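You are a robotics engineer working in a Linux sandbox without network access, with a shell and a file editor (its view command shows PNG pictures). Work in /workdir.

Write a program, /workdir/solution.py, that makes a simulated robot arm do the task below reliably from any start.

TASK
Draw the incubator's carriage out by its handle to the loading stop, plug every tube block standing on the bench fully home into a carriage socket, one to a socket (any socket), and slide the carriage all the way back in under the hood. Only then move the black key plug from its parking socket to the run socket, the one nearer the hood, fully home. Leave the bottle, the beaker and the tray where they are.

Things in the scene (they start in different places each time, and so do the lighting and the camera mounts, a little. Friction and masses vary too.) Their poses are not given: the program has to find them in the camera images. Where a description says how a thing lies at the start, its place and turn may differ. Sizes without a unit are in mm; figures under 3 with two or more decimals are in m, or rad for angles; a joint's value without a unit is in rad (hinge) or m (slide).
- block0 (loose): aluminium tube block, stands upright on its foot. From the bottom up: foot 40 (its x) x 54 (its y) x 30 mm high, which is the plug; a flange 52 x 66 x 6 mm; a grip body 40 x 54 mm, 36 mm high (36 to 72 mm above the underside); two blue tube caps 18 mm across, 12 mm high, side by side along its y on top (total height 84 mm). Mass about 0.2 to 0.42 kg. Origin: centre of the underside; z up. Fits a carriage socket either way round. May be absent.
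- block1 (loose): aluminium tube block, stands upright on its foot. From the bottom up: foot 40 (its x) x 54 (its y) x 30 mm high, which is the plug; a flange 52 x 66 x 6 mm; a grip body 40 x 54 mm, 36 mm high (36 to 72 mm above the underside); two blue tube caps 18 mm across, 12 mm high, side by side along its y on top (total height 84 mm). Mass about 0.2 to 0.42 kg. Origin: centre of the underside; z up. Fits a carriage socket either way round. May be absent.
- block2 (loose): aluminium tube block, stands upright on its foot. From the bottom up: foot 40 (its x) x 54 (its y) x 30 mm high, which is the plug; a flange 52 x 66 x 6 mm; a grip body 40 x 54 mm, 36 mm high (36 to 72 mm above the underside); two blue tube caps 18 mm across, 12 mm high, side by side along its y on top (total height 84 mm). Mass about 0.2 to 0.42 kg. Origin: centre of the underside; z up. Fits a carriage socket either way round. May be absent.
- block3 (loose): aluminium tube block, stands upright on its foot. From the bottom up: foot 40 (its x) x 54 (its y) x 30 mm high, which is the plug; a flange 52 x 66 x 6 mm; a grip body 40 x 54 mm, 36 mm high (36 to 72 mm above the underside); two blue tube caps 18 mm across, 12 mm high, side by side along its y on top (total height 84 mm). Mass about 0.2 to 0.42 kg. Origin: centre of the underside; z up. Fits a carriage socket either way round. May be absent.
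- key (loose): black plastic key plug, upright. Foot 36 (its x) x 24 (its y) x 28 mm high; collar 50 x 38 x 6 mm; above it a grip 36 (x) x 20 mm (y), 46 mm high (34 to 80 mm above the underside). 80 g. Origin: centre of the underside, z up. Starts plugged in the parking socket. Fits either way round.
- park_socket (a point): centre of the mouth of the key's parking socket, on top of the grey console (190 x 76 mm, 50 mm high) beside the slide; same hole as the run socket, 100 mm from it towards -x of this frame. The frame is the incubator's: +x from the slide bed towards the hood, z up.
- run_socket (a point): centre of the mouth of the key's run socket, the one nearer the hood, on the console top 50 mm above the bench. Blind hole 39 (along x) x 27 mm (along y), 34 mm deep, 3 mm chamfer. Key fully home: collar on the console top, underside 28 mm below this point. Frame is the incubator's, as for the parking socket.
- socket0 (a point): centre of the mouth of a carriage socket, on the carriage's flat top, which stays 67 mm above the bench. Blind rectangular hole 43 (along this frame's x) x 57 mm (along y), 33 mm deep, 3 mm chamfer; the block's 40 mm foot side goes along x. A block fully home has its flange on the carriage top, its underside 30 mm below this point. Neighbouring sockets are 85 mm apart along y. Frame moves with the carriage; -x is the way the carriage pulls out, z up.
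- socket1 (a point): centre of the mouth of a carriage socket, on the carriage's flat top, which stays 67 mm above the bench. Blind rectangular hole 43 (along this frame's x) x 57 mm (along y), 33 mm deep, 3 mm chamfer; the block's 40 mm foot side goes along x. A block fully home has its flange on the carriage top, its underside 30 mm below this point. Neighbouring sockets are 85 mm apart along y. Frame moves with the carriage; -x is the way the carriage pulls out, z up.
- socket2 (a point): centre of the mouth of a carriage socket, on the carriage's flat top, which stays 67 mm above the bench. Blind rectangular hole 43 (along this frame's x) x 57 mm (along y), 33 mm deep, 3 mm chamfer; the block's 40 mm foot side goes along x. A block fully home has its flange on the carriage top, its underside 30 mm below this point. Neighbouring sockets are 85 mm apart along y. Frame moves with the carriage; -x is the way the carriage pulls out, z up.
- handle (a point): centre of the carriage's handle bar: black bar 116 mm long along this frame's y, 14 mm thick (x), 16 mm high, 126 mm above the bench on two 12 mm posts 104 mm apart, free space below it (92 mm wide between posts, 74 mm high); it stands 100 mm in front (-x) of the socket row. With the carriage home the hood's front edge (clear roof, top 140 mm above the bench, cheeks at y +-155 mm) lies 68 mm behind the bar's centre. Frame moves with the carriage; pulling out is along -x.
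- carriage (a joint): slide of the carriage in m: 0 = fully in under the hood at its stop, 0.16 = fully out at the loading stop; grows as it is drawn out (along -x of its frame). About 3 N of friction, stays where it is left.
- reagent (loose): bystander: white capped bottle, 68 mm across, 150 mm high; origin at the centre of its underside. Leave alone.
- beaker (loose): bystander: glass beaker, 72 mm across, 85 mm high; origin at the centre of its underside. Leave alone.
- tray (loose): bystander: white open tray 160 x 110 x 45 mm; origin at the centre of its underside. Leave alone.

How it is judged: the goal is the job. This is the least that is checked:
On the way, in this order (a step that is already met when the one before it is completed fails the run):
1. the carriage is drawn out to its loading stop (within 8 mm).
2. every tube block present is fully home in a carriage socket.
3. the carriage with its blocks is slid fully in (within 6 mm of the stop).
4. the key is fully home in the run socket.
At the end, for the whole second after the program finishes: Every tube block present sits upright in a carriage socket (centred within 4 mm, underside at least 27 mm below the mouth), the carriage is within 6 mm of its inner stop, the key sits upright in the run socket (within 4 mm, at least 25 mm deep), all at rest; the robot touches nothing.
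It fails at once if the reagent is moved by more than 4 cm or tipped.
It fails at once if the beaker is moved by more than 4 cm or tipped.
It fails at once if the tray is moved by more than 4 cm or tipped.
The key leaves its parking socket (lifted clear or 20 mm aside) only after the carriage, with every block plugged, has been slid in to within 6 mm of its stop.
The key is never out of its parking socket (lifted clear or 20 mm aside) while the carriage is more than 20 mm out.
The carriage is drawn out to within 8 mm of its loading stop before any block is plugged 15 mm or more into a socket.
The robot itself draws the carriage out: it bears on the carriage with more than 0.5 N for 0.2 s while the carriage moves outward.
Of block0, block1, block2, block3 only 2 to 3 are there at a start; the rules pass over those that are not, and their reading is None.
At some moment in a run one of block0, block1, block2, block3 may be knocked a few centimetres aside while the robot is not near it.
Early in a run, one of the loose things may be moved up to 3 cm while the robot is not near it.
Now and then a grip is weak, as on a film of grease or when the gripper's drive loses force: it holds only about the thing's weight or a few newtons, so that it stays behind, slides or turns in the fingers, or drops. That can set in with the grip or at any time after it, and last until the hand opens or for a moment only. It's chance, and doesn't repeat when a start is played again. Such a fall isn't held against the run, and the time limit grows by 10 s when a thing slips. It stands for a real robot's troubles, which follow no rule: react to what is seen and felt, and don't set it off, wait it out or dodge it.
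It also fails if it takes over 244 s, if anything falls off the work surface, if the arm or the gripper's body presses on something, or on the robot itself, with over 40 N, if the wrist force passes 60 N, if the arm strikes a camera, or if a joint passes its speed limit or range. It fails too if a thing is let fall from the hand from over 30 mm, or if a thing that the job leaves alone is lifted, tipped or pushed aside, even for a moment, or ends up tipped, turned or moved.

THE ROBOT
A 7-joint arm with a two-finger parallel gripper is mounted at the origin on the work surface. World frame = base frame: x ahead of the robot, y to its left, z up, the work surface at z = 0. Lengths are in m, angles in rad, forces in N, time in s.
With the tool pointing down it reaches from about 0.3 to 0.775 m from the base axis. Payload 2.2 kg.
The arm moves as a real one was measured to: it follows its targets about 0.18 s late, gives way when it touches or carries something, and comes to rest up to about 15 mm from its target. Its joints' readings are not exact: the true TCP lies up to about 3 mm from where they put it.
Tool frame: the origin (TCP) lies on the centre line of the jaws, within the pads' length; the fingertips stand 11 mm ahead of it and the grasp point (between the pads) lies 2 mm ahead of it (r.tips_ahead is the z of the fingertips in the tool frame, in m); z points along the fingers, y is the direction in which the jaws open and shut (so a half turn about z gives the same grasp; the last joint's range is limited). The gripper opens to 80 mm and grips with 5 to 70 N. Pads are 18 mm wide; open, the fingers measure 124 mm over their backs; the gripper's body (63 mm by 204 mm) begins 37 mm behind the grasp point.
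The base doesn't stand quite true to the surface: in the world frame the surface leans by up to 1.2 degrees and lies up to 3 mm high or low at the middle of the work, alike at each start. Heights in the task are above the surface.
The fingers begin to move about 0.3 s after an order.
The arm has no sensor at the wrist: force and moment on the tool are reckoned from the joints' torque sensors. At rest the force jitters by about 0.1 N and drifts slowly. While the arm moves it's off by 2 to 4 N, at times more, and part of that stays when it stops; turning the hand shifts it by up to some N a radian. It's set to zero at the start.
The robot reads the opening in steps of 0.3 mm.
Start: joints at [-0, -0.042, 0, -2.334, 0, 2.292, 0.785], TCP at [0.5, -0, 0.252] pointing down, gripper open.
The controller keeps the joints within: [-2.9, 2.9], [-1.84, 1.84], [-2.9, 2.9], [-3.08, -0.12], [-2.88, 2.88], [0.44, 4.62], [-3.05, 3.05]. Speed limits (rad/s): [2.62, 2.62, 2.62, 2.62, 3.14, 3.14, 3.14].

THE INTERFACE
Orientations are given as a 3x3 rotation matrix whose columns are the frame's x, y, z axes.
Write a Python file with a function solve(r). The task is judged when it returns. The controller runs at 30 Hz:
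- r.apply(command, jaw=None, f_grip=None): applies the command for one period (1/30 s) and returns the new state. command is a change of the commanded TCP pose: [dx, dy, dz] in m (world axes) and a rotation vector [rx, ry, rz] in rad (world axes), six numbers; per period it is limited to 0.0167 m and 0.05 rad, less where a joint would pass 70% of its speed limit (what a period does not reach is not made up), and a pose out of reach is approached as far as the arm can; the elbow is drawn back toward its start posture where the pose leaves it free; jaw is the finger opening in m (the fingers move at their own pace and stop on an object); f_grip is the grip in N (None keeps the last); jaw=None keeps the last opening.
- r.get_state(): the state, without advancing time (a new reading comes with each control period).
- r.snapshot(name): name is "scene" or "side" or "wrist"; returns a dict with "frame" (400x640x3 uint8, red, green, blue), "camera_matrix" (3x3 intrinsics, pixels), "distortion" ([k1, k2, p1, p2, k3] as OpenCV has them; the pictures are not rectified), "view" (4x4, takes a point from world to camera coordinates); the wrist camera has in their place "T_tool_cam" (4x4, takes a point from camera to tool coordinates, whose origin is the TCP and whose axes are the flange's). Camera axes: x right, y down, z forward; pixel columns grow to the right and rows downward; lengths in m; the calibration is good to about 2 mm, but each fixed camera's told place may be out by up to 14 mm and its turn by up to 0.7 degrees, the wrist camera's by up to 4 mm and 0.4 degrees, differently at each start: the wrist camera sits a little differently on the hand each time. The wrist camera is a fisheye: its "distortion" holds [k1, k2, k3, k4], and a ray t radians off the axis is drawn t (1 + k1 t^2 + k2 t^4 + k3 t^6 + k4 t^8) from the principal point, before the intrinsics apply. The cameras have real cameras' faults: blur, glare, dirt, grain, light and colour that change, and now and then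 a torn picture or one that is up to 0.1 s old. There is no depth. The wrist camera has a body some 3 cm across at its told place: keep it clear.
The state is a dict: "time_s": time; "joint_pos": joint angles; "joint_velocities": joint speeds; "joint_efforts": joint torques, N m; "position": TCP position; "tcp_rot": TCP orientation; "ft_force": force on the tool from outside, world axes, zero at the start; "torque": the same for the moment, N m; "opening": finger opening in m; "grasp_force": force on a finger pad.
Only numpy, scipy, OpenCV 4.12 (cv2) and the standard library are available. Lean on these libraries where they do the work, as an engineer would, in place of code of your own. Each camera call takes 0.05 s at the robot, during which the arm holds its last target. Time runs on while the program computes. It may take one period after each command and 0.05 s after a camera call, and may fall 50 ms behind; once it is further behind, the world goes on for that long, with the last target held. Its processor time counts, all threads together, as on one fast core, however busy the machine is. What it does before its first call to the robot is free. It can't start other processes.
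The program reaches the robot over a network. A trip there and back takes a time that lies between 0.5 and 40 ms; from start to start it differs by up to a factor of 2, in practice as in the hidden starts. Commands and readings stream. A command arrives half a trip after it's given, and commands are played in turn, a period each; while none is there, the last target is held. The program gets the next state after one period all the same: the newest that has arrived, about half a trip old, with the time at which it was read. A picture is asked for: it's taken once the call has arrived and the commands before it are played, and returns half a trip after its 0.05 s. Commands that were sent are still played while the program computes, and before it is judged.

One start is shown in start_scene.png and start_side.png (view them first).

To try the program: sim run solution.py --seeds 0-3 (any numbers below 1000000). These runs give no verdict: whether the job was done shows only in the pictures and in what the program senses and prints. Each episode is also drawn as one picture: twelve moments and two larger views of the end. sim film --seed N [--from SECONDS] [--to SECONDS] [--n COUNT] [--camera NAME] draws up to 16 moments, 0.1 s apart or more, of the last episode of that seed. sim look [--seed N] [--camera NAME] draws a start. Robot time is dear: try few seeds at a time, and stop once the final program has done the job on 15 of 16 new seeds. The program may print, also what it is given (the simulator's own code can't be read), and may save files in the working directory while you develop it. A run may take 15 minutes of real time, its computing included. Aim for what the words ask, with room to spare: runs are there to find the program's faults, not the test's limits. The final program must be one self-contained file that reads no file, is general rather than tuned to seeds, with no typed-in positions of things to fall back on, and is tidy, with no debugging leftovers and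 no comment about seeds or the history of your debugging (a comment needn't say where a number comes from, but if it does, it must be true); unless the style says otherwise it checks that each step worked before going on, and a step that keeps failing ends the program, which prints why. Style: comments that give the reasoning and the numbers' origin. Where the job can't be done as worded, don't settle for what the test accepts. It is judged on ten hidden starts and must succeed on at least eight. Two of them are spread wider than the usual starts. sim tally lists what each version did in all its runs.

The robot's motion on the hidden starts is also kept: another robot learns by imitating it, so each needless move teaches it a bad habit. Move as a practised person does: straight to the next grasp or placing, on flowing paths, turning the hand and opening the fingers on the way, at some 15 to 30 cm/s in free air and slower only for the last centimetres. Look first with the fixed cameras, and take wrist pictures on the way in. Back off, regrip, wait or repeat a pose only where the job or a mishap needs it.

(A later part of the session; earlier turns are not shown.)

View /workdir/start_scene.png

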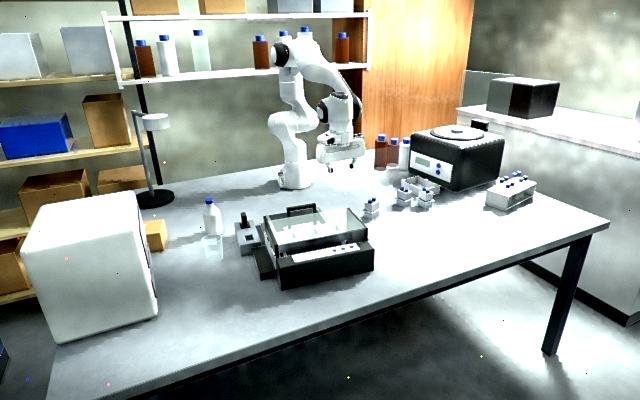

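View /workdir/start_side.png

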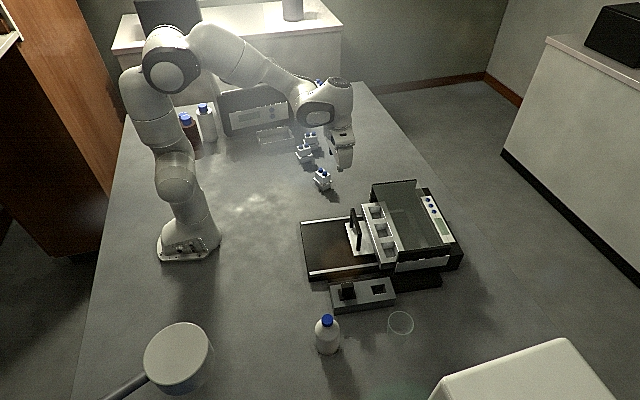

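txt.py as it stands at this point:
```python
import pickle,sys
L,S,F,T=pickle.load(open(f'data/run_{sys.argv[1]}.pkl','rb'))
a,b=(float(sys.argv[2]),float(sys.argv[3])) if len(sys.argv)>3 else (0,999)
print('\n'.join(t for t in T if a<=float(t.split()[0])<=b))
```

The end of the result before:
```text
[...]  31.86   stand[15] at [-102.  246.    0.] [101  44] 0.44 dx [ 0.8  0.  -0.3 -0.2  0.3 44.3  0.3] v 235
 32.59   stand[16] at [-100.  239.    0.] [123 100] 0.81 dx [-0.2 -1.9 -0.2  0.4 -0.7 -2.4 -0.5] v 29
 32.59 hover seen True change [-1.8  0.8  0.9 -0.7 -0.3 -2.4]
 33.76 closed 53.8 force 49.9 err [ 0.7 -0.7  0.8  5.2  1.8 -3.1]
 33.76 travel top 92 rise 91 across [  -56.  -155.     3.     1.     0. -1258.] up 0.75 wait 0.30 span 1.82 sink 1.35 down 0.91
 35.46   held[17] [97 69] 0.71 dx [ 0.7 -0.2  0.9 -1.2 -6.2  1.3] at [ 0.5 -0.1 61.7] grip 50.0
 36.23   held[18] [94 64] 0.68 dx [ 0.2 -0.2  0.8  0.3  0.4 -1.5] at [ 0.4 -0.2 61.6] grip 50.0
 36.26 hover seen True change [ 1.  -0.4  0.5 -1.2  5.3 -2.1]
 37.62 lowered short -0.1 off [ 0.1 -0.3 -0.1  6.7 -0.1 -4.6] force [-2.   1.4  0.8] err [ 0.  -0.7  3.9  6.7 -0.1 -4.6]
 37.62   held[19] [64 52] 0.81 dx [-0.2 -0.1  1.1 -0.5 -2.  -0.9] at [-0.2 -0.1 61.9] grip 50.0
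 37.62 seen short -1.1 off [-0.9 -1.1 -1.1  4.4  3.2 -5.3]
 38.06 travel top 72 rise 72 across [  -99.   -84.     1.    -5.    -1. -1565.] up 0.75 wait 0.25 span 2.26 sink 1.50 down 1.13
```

```bash
cd /workdir; export OPENBLAS_NUM_THREADS=1; python3 txt.py 20 45 60| grep -v -e '  inc' | cut -c1-150; python3 trk.py 20 24 30; python3 - <<'P'
import pickle,numpy as np
L=pickle.load(open('data/run_20.pkl','rb'))[0]
print([(round(l['time_s'],2),round(l['opening']*1e3,1),round(l['grasp_force'],1)) for l in L if 46.5<l['time_s']<48.2][::2])
print([(round(l['time_s'],2),round(l['opening']*1e3,1),round(l['grasp_force'],1)) for l in L if 10.3<l['time_s']<16.6][::4])
P
```

View /workdir/m2.png

```text
 46.19 hover seen True change [-0.6 -0.2 -0.4  1.   0.4 -0.9]
 47.36 closed 35.8 force 30.0 err [ 1.7 -1.7  0.2 -0.7  1.  -0.7]
 47.36 travel top 51 rise 51 across [100.  -1.   1.   0.   0.   0.] up 0.75 wait 0.40 span 0.80 sink 0.60 down 0.75
 47.86 PRINT the key slipped
 48.42 travel top 40 rise 40 across [-5. 37. -1.  0.  0.  2.] up 0.75 wait 0.00 span 0.80 sink 0.15 down 0.75
 49.42   stand[28] at [-200. -215.   22.] [57 50] 0.88 dx [  0.4   1.    1.1  33.7  -4.  -27.1  -0. ] v 4
 49.42   stand[28] at [-200. -215.   34.] [57 48] 0.84 dx [  0.3   1.   -8.3  43.6   1.3 -24.5   1.7] v 4
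 49.42   stand[28] at [-200. -215.   46.] [57 38] 0.67 dx [  2.3  -1.4  -5.    8.2  12.3 -16.2  -1.9] v 4
 49.42   stand[28] at [-100. -215.   22.] [50 20] 0.40 dx [   0.5    0.9    7.9 -102.1   21.6    2.4   -1.6] v 4
 49.42   stand[28] at [-100. -215.   34.] [50 24] 0.48 dx [ -0.4   0.7   3.6 -73.9 -17.5   2.5  -0.1] v 4
 49.42   stand[28] at [-100. -215.   46.] [50 22] 0.44 dx [ -1.1   0.8  -2.1 -45.3 -52.6  -0.2   1.6] v 4
 49.42 key grasp 3 bottles [array([-369., -386.])]
 49.42 travel top 0 rise -46 across [ -2. -37.   1.  -0.   0.  -1.] up 0.75 wait 0.00 span 0.80 sink 0.15 down 0.75
 50.52 hover seen True change [ 0.2  0.7  0.1  0.5  0.8 -0.5]
 51.69 closed 35.8 force 29.9 err [ 0.7  0.1 -0.1 -0.7  1.2 -1.7]
 51.69 travel top 51 rise 51 across [100.   1.   1.   0.   0.   0.] up 0.75 wait 0.40 span 0.80 sink 0.60 down 0.75
 53.23   held[30] [36 22] 0.61 dx [-0.3  0.1 -0.2 -0.1 -0.6  0. ] at [-0.3  0.1 67.6] grip 29.9
 53.26   held[30] [36 33] 0.92 dx [-1.2  0.1  0.2 -0.8 -6.8  2.2] at [-1.6  0.2 68. ] grip 29.9
 53.29 hover seen True change [ 0.1 -1.5 -0.1 -6.  -0.7  2.1]
 54.56 lowered short 0.0 off [ 0.5  0.8  0.  -0.6 -2.4  0.9] force [ 6.1 -2.2  0.6] err [ 0.3  0.9  4.  -0.6 -2.4  1. ]
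 54.56   held[31] [30 19] 0.63 dx [-0.4  0.  -0.3 -0.1 -0.5  0. ] at [-0.4  0.  67.5] grip 30.0
 54.56   held[31] [30 28] 0.93 dx [-1.   0.2 -0.1 -1.1 -5.3  2.7] at [-1.3  0.2 67.8] grip 30.0
 54.56 seen short -0.0 off [ 0.6  0.1 -0.  -1.7 -2.2  0.5]
 55.83   stand[32] at [-100. -215.   22.] [56 51] 0.91 dx [  0.1   0.8   0.4  29.8   1.  -18.2  -0.6] v 10
 55.83 PRINT done: blocks plugged, carriage in, key in the run socket
[(46.52, 59.9, 0.0), (46.59, 59.9, 0.0), (46.66, 59.9, 0.0), (46.73, 59.9, 0.0), (46.79, 59.9, 0.0), (46.86, 59.9, 0.0), (46.92, 59.9, 0.0), (46.99, 59.9, 0.0), (47.06, 59.7, 0.0), (47.12, 55.3, 0.0), (47.19, 49.2, 0.0), (47.26, 42.8, 0.0), (47.33, 36.1, 8.6), (47.39, 35.8, 30.0), (47.46, 35.8, 30.0), (47.52, 35.8, 18.3), (47.59, 35.8, 11.5), (47.66, 35.8, 11.2), (47.73, 35.8, 11.2), (47.79, 35.8, 11.2), (47.86, 27.6, 0.0), (47.92, 14.6, 0.0), (47.99, 3.8, 0.0), (48.06, 0.9, 0.0), (48.12, 0.6, 0.0), (48.19, 0.6, 0.0)]
[(10.32, 53.8, 50.0), (10.45, 53.8, 50.0), (10.58, 53.8, 50.0), (10.72, 56.2, 0.0), (10.85, 56.7, 0.2), (11.05, 56.5, 0.3), (11.18, 46.0, 0.1), (11.32, 37.8, 47.5), (11.45, 37.8, 47.4), (11.58, 37.8, 47.4), (11.72, 37.8, 47.4), (11.85, 37.8, 47.4), (11.98, 37.8, 47.4), (12.12, 37.8, 47.4), (12.25, 37.8, 47.4), (12.38, 37.8, 47.4), (12.52, 37.8, 47.4), (12.65, 37.8, 47.4), (12.78, 37.8, 47.4), (12.92, 37.8, 47.4), (13.05, 37.8, 47.4), (13.18, 37.8, 47.4), (13.32, 37.8, 47.4), (13.45, 37.8, 47.4), (13.58, 37.8, 47.4), (13.72, 37.8, 47.4), (13.85, 37.8, 47.4), (13.98, 37.8, 47.4), (14.12, 37.8, 47.4), (14.25, 37.8, 47.4), (14.38, 37.8, 47.4), (14.52, 37.8, 47.4), (14.65, 37.8, 47.4), (14.78, 37.8, 47.4), (14.92, 37.8, 47.4), (15.05, 37.8, 47.4), (15.18, 37.8, 47.4), (15.32, 37.8, 47.4), (15.45, 37.8, 47.4), (15.58, 37.8, 47.4), (15.72, 37.8, 47.4), (15.85, 37.8, 47.4), (15.98, 37.8, 47.4), (16.12, 37.8, 47.4), (16.25, 37.8, 47.4), (16.38, 45.4, 0.0), (16.52, 58.5, 0.0)]
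```

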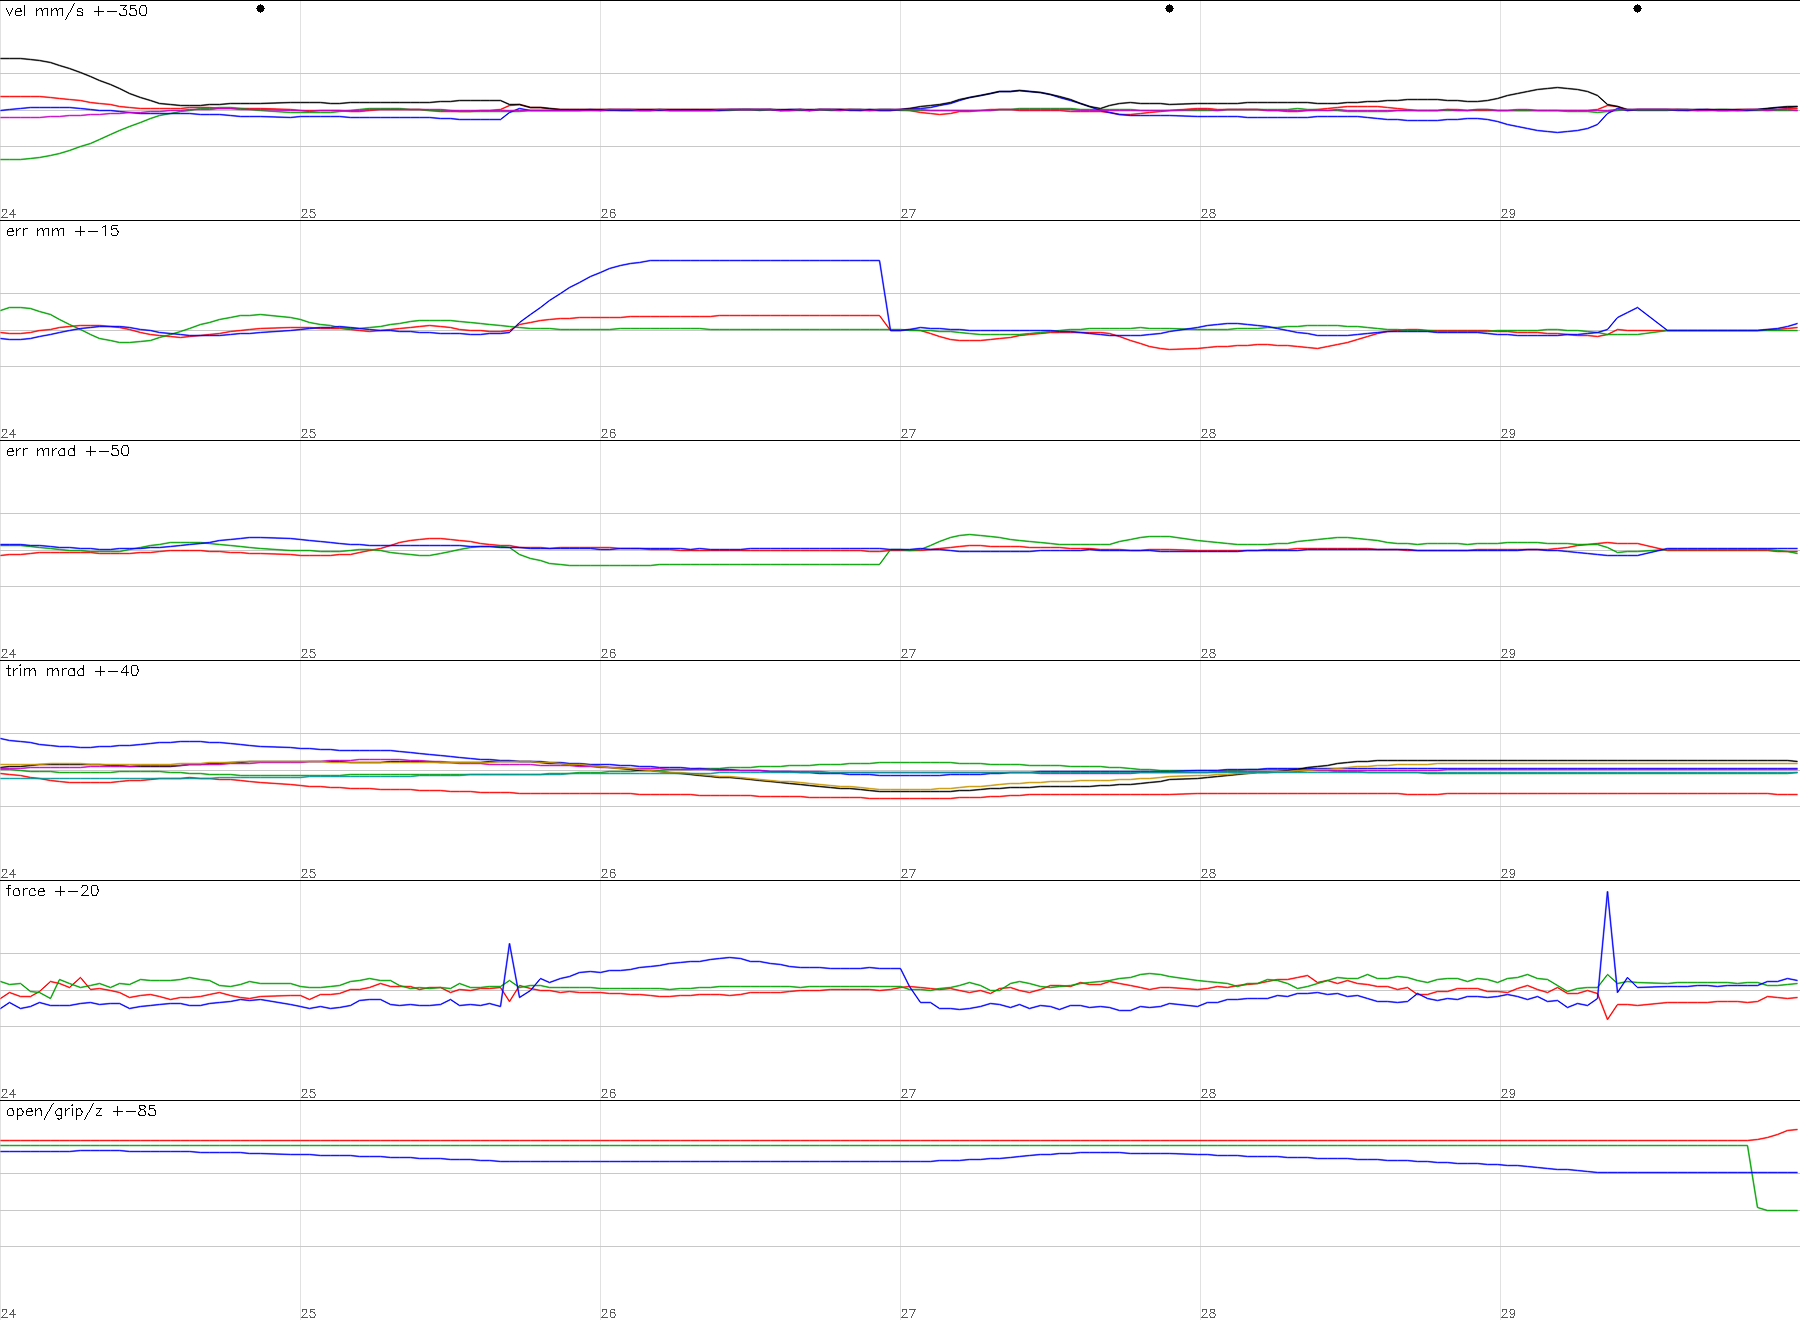

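```bash
cd /workdir; export OPENBLAS_NUM_THREADS=1; cat entry.py; python3 entry.py 4 9 10 11 12 13 14 15 16 17 18 19 20
```

```text
import pickle,numpy as np,re,sys
np.set_printoptions(suppress=True,precision=1,linewidth=200)
for s in sys.argv[1:]:
    L,S,F,T=pickle.load(open(f'data/run_{s}.pkl','rb'));t=np.array([l['time_s'] for l in L])
    for k,x in enumerate(T):
        if 'lowered' in x:
            h=[y for y in T[:k] if 'hover' in y][-1];t0=float(h.split()[0]);t1=float(x.split()[0])
            W=[l for l in L if t0<=l['time_s']<=t1];z0=W[-1]['position'][2]+.030
            i=min(range(len(W)),key=lambda i:abs(W[i]['position'][2]-z0-.002));l=W[i]
            lag=max(w['position'][2]-w['exp'][2] for w in W if w['exp'][2]>z0-.018) if W[0]['exp'][2]>z0 else 0
            print(s,'%.1f'%t1,'hover',(W[0]['position']-W[0]['exp'][:3])*1e3,'entry',(l['position']-l['exp'][:3])*1e3,'q3v %.3f'%l['joint_velocities'][2],'lag %.1f'%(lag*1e3),h[h.index('['):][:22],[y for y in T[k:] if 'seen short' in y][0][12:])
4 13.8 hover [ 0.4  0.3 -0.1] entry [-0.7  0.2 -0.2] q3v 0.020 lag 0.2 [-1.2 -3.2 -0.6 -0.2 - short -0.3 off [-1.4 -0.3 -0.3  4.2 11.1  1.2]
4 23.8 hover [-0.9  1.1 -0.2] entry [-0.2  1.  -0.4] q3v 0.000 lag 0.2 [ 1.5 -0.4  1.4 -0.7 - short -1.0 off [-0.9 -0.7 -1.  -4.8  6.6  0.6]
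4 48.1 hover [-0.7  0.4  0.1] entry [ 1.5  0.6 -1.8] q3v -0.059 lag 0.1 [   0.8    1.7    2.4  short 2.0 off [-0.4 -1.4  2.  -5.6  1.2  0.7]
9 14.1 hover [-0.1  0.7  0.4] entry [ 0.1  0.5 -0.7] q3v 0.054 lag 0.4 [-0.9 -1.2 -2.  -1.6   short -0.1 off [ 0.6  0.3 -0.1  6.3 -6.4  0.8]
9 23.3 hover [-0.3 -0.2  0.2] entry [ 0.2  1.  -0.9] q3v 0.034 lag 0.3 [ 0.2 -0.8  0.2 -0.  - short -0.8 off [ 0.1  1.  -0.8  7.  -4.4 -2.8]
9 33.4 hover [-0.6 -0.3 -0.3] entry [-0.6 -0.3 -0.3] q3v 0.008 lag 0.0 [-0.1 -0.4  0.5 -1.6 - short 26.9 off [  1.1   1.5  26.9  11.7 -21.5  -3.6]
9 35.6 hover [0.2 0.6 0.9] entry [-1.  -1.3 -0.6] q3v 0.018 lag 1.0 [  0.1  -0.3  -0.2  -0 short -1.3 off [-1.2  0.4 -1.3  4.1  2.2 -3.3]
9 47.9 hover [0.4 3.1 0. ] entry [ 0.  -0.6 -0.8] q3v -0.011 lag 1.6 [  0.   -1.3   0.4 -11 short 1.3 off [ -0.7  -2.1   1.3 -13.8   2.3   1. ]
10 13.0 hover [-0.4  0.4  0.2] entry [-0.5 -0.7 -1. ] q3v 0.043 lag 0.4 [-0.5 -0.4 -1.7  2.3   short -0.2 off [ 1.1  1.2 -0.2  7.3 -6.1 -1.7]
10 22.3 hover [-0.5  0.1  0.3] entry [ 0.  -0.7 -0.9] q3v 0.002 lag 4.0 [ 0.6 -0.8  0.7 -0.7 - short -0.1 off [ 1.2 -1.6 -0.1 -0.4 -0.2 -2.6]
10 30.8 hover [-0.3  0.2 -0.2] entry [-0.4  0.9 -0.9] q3v 0.061 lag 2.4 [-0.6 -0.  -0.2  1.  2 short 0.6 off [  1.5   1.4   0.6  12.5 -13.    0.3]
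10 43.1 hover [0.2 2.8 0.1] entry [-0.5  0.1 -1.1] q3v -0.007 lag 1.7 [ -0.2  -1.8  -0.6 -13 short 0.5 off [-0.7 -0.7  0.5 -1.7  2.3  4.2]
11 14.8 hover [-0.1  0.6 -0.1] entry [-0.1  0.6 -0.1] q3v 0.062 lag 0.0 [-3.8  1.7 -1.5  1.4 2 short 28.4 off [  2.4   1.6  28.4   7.  -18.6  -1.3]
11 17.0 hover [-0.4 -1.7  0.6] entry [-1.1  2.3 -0.8] q3v 0.046 lag 4.5 [ 1.2 -0.7  0.8  0.4   short -0.5 off [  1.1  -0.7  -0.5   3.6 -10.1   1.5]
11 27.2 hover [0.3 0.6 0.6] entry [ 0.1  0.8 -0.9] q3v 0.022 lag 0.8 [-0.2 -0.3  1.8 -1.3 - short -0.5 off [-0.8  0.5 -0.5  7.5  5.9 -0.2]
11 39.5 hover [0.4 2.3 0.5] entry [-0.3  1.3 -1.1] q3v -0.006 lag 0.8 [-0.2 -1.  -1.5 -0.5   short 1.1 off [-0.5 -2.   1.1  1.4 -0.6  2. ]
12 12.2 hover [-0.8 -1.8  0.3] entry [-0.7  2.7 -1.1] q3v 0.001 lag 11.6 [ 0.3 -2.3 -2.   0.2   short -1.9 off [-2.5 -0.9 -1.9 -0.8 13.  -1.3]
12 20.5 hover [ 0.2  4.  -0.6] entry [-1.6 -1.7 -0.7] q3v 0.055 lag 3.9 [ 1.4 -0.7  0.2  2.7   short 0.5 off [0.1 1.4 0.5 3.1 2.  6.5]
12 30.0 hover [-0.3  1.1 -0.3] entry [-0.8  0.8 -0.6] q3v 0.061 lag -0.1 [ 1.3 -0.4  0.1 -2.2   short 0.9 off [ 0.3  1.9  0.9  4.9 -0.1 -4.2]
12 42.2 hover [-0.4  1.7 -0.1] entry [-1.   0.5 -0.8] q3v 0.017 lag 0.7 [-0.4 -1.3 -0.2 11.5   short 0.3 off [ 0.3 -0.4  0.3 -4.  -2.7 -5.4]
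13 13.6 hover [0.7 3.1 0.3] entry [-1.1  0.3 -1.3] q3v 0.068 lag 3.8 [-0.3 -0.  -1.1  1.2   short 0.2 off [ 0.1  0.   0.2  2.5 16.1 -3.3]
13 22.8 hover [-0.3  1.5 -0.2] entry [-1.   0.5 -0.9] q3v 0.041 lag 4.8 [ 0.3 -0.6  1.   0.3 - short -0.4 off [-0.4  1.2 -0.4  0.7 18.5  1. ]
13 31.4 hover [-1.   4.8 -0.1] entry [-0.2 -1.9 -1.1] q3v 0.093 lag -0.1 [-1.3 -1.9 -0.1  0.1 - short -1.0 off [ -1.3   1.7  -1.   11.3   3.4 -11. ]
13 43.9 hover [-0.5  1.5  0.1] entry [-0.7  0.9 -0.1] q3v -0.003 lag 1.5 [ 0.1 -0.1  2.4 -1.5   short 3.3 off [ 0.3 -2.5  3.3 -8.1 -1.3 -0.3]
13 44.5 hover [-0.5  1.5  0.1] entry [-0.7  0.9 -0.1] q3v -0.003 lag 1.5 [ 0.1 -0.1  2.4 -1.5   short 3.2 off [  0.2  -2.6   3.2 -10.6  -1.3  -1.5]
13 45.1 hover [-0.5  1.5  0.1] entry [-0.7  0.9 -0.1] q3v -0.003 lag 1.5 [ 0.1 -0.1  2.4 -1.5   short 3.1 off [  0.1  -2.7   3.1 -13.8  -1.5  -2.3]
13 47.2 hover [-1.  -0.5 -0.5] entry [ 0.1  1.5 -0.5] q3v -0.011 lag 0.4 [ -0.1  -1.2   2.6 -15 short 2.6 off [ -0.2  -2.    2.6 -13.2  -0.6   2.4]
13 47.8 hover [-1.  -0.5 -0.5] entry [ 0.1  1.5 -0.5] q3v -0.011 lag 0.4 [ -0.1  -1.2   2.6 -15 short 2.7 off [ -0.3  -2.3   2.7 -18.   -0.7   1.9]
13 48.4 hover [-1.  -0.5 -0.5] entry [ 0.1  1.5 -0.5] q3v -0.011 lag 0.4 [ -0.1  -1.2   2.6 -15 short 2.6 off [ -0.3  -2.5   2.6 -22.   -0.8   1.3]
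13 50.5 hover [-1.5 -0.7 -0.3] entry [ 1.2  2.5 -0.7] q3v -0.031 lag 4.5 [  0.1  -1.2   2.8 -17 short 1.8 off [-0.4 -2.1  1.8 -9.  -1.1 -0.6]
14 17.7 hover [-1.1  0.2  0.4] entry [-0.5  0.2 -0.8] q3v 0.006 lag 0.6 [-0.9 -0.6 -0.2  0.1 1 short -0.6 off [-0.4 -0.7 -0.6 -3.2 -1.1 -1.2]
14 26.2 hover [-1.2  1.1  0.8] entry [-0.4  0.2 -0.5] q3v 0.024 lag 0.8 [ 0.7 -0.1  2.   2.9   short -2.1 off [-0.5 -0.3 -2.1  6.2 -2.9 -6.9]
14 38.7 hover [-0.3 -0.3 -1. ] entry [ 0.1 -0.1 -1.3] q3v 0.001 lag 1.0 [  0.1  -1.3   0.7 -13 short -0.7 off [-0.  -0.1 -0.7 -1.5  1.5  1.6]
15 14.3 hover [-0.1 -0.8  0.3] entry [-0.2  0.5 -0.4] q3v 0.057 lag 0.4 [ 3.7 -2.7 -1.3  0.8   short -1.3 off [-0.3 -0.7 -1.3  9.8 -9.4 -2.3]
15 23.8 hover [ 0.3 -0.5 -0.1] entry [-0.4  0.2 -0.5] q3v -0.000 lag 0.4 [ 0.6 -0.5  2.   4.2 - short -2.1 off [  0.5   0.2  -2.1  -3.4 -14.5   0.5]
15 36.4 hover [ 0.1  0.1 -0.3] entry [-0.9 -0.6 -1. ] q3v 0.011 lag 0.9 [-0.1 -1.3  0.3 10.2 - short -0.1 off [ 0.8 -0.7 -0.1 -1.9 -3.5 -2.2]
16 15.5 hover [ 0.3  0.7 -0. ] entry [-0.2  0.9 -0.3] q3v 0.045 lag 0.1 [-0.6  0.1 -2.6 -1.3 - short 0.9 off [ 0.9 -0.9  0.9  9.5 -6.2 -5.8]
16 26.7 hover [0.1 0.6 0.3] entry [-0.5  0.3 -0.4] q3v 0.043 lag 0.4 [-0.8 -0.4 -0.4  0.9   short -0.1 off [ 0.9 -0.9 -0.1  7.4 -4.2  0. ]
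16 38.1 hover [0.3 1.8 0.1] entry [-0.3  0.4  0. ] q3v -0.001 lag 0.1 [ 4.3 -2.1 -3.5 -4.  1 short 1.7 off [ 0.8 -0.9  1.7 -1.6 -0.6  0.8]
16 50.6 hover [-0.3 -0.3  0.1] entry [-0.6 -0.2 -1. ] q3v 0.014 lag 0.8 [ 0.4 -1.8  0.2  9.8   short 0.1 off [ 0.2 -0.8  0.1 -2.6 -1.3 -1.8]
17 14.1 hover [0.8 0.6 0.9] entry [ 0.1  0.5 -0.4] q3v 0.017 lag 0.9 [-0.7 -3.2 -0.9  0.4   short 0.0 off [ 1.4 -0.3  0.   7.4  1.3 -3.7]
17 24.2 hover [-0.7  1.5 -0.1] entry [-0.3  0.4 -0.2] q3v 0.052 lag -0.1 [ 0.9 -0.   1.2 -0.2   short -1.4 off [ 1.2 -0.3 -1.4  9.7 -5.  -4.4]
17 36.7 hover [-0.  -0.  -1.5] entry [ 0.2  0.4 -0.6] q3v -0.002 lag 0.8 [ 0.  -0.6 -0.6  0.2 - short -0.4 off [ 0.3 -0.3 -0.4 -3.5 -1.1  1.4]
18 15.8 hover [0.1 1.  0.2] entry [0.3 0.6 0. ] q3v 0.039 lag 0.2 [ 2.1  0.2 -1.  -0.4 - short 0.5 off [-0.3 -1.2  0.5  6.8 11.  -2.5]
18 25.1 hover [-1.1  2.8 -0.2] entry [-0.4  1.3 -0.1] q3v 0.084 lag 0.1 [-1.9 -0.9  0.5 -0.4 - short -2.0 off [-0.3 -0.4 -2.   6.2 -9.8  0.2]
18 37.8 hover [0.3 0.1 0.3] entry [-0.1 -0.1 -1.3] q3v -0.002 lag 1.0 [ -0.1  -1.1  -0.1 -11 short -0.4 off [ 0.2 -0.8 -0.4 -3.1  0.7  2.1]
19 14.0 hover [0.9 1.7 0.9] entry [ 0.   1.8 -0.7] q3v -0.040 lag 9.0 [ 1.6 -1.3  0.2 -4.5 - short -1.1 off [ 1.1 -0.1 -1.1 -6.9 -3.4  1.3]
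19 24.3 hover [0.7 2.  0.1] entry [-0.7  1.2 -0.5] q3v 0.074 lag 0.2 [ 0.1  0.6 -0.5 -4.  - short -1.0 off [  0.8  -0.2  -1.   10.4 -11.9  -0.9]
19 36.9 hover [-0.3 -0.4  0.2] entry [-0.2 -0.5 -1.2] q3v -0.002 lag 0.8 [-0.  -1.3 -1.1 -9.3 - short 0.5 off [ 0.1 -0.7  0.5 -3.3  0.7  2.4]
20 29.5 hover [-2.2  0.1  0.9] entry [-0.   0.  -0.2] q3v 0.017 lag 0.9 [-0.3  0.2 -0.1 -0.4   short -0.7 off [-1.6 -1.6 -0.7 -0.5 12.3 -2.6]
20 37.6 hover [-1.5  0.7  1.2] entry [-0.3  0.2 -0.3] q3v 0.042 lag 1.2 [ 1.  -0.4  0.5 -1.2   short -1.1 off [-0.9 -1.1 -1.1  4.4  3.2 -5.3]
20 54.6 hover [ 0.3  0.6 -0.7] entry [ 0.4  0.9 -1.2] q3v -0.003 lag 0.9 [ 0.1 -1.5 -0.1 -6.  - short -0.0 off [ 0.6  0.1 -0.  -1.7 -2.2  0.5]
```

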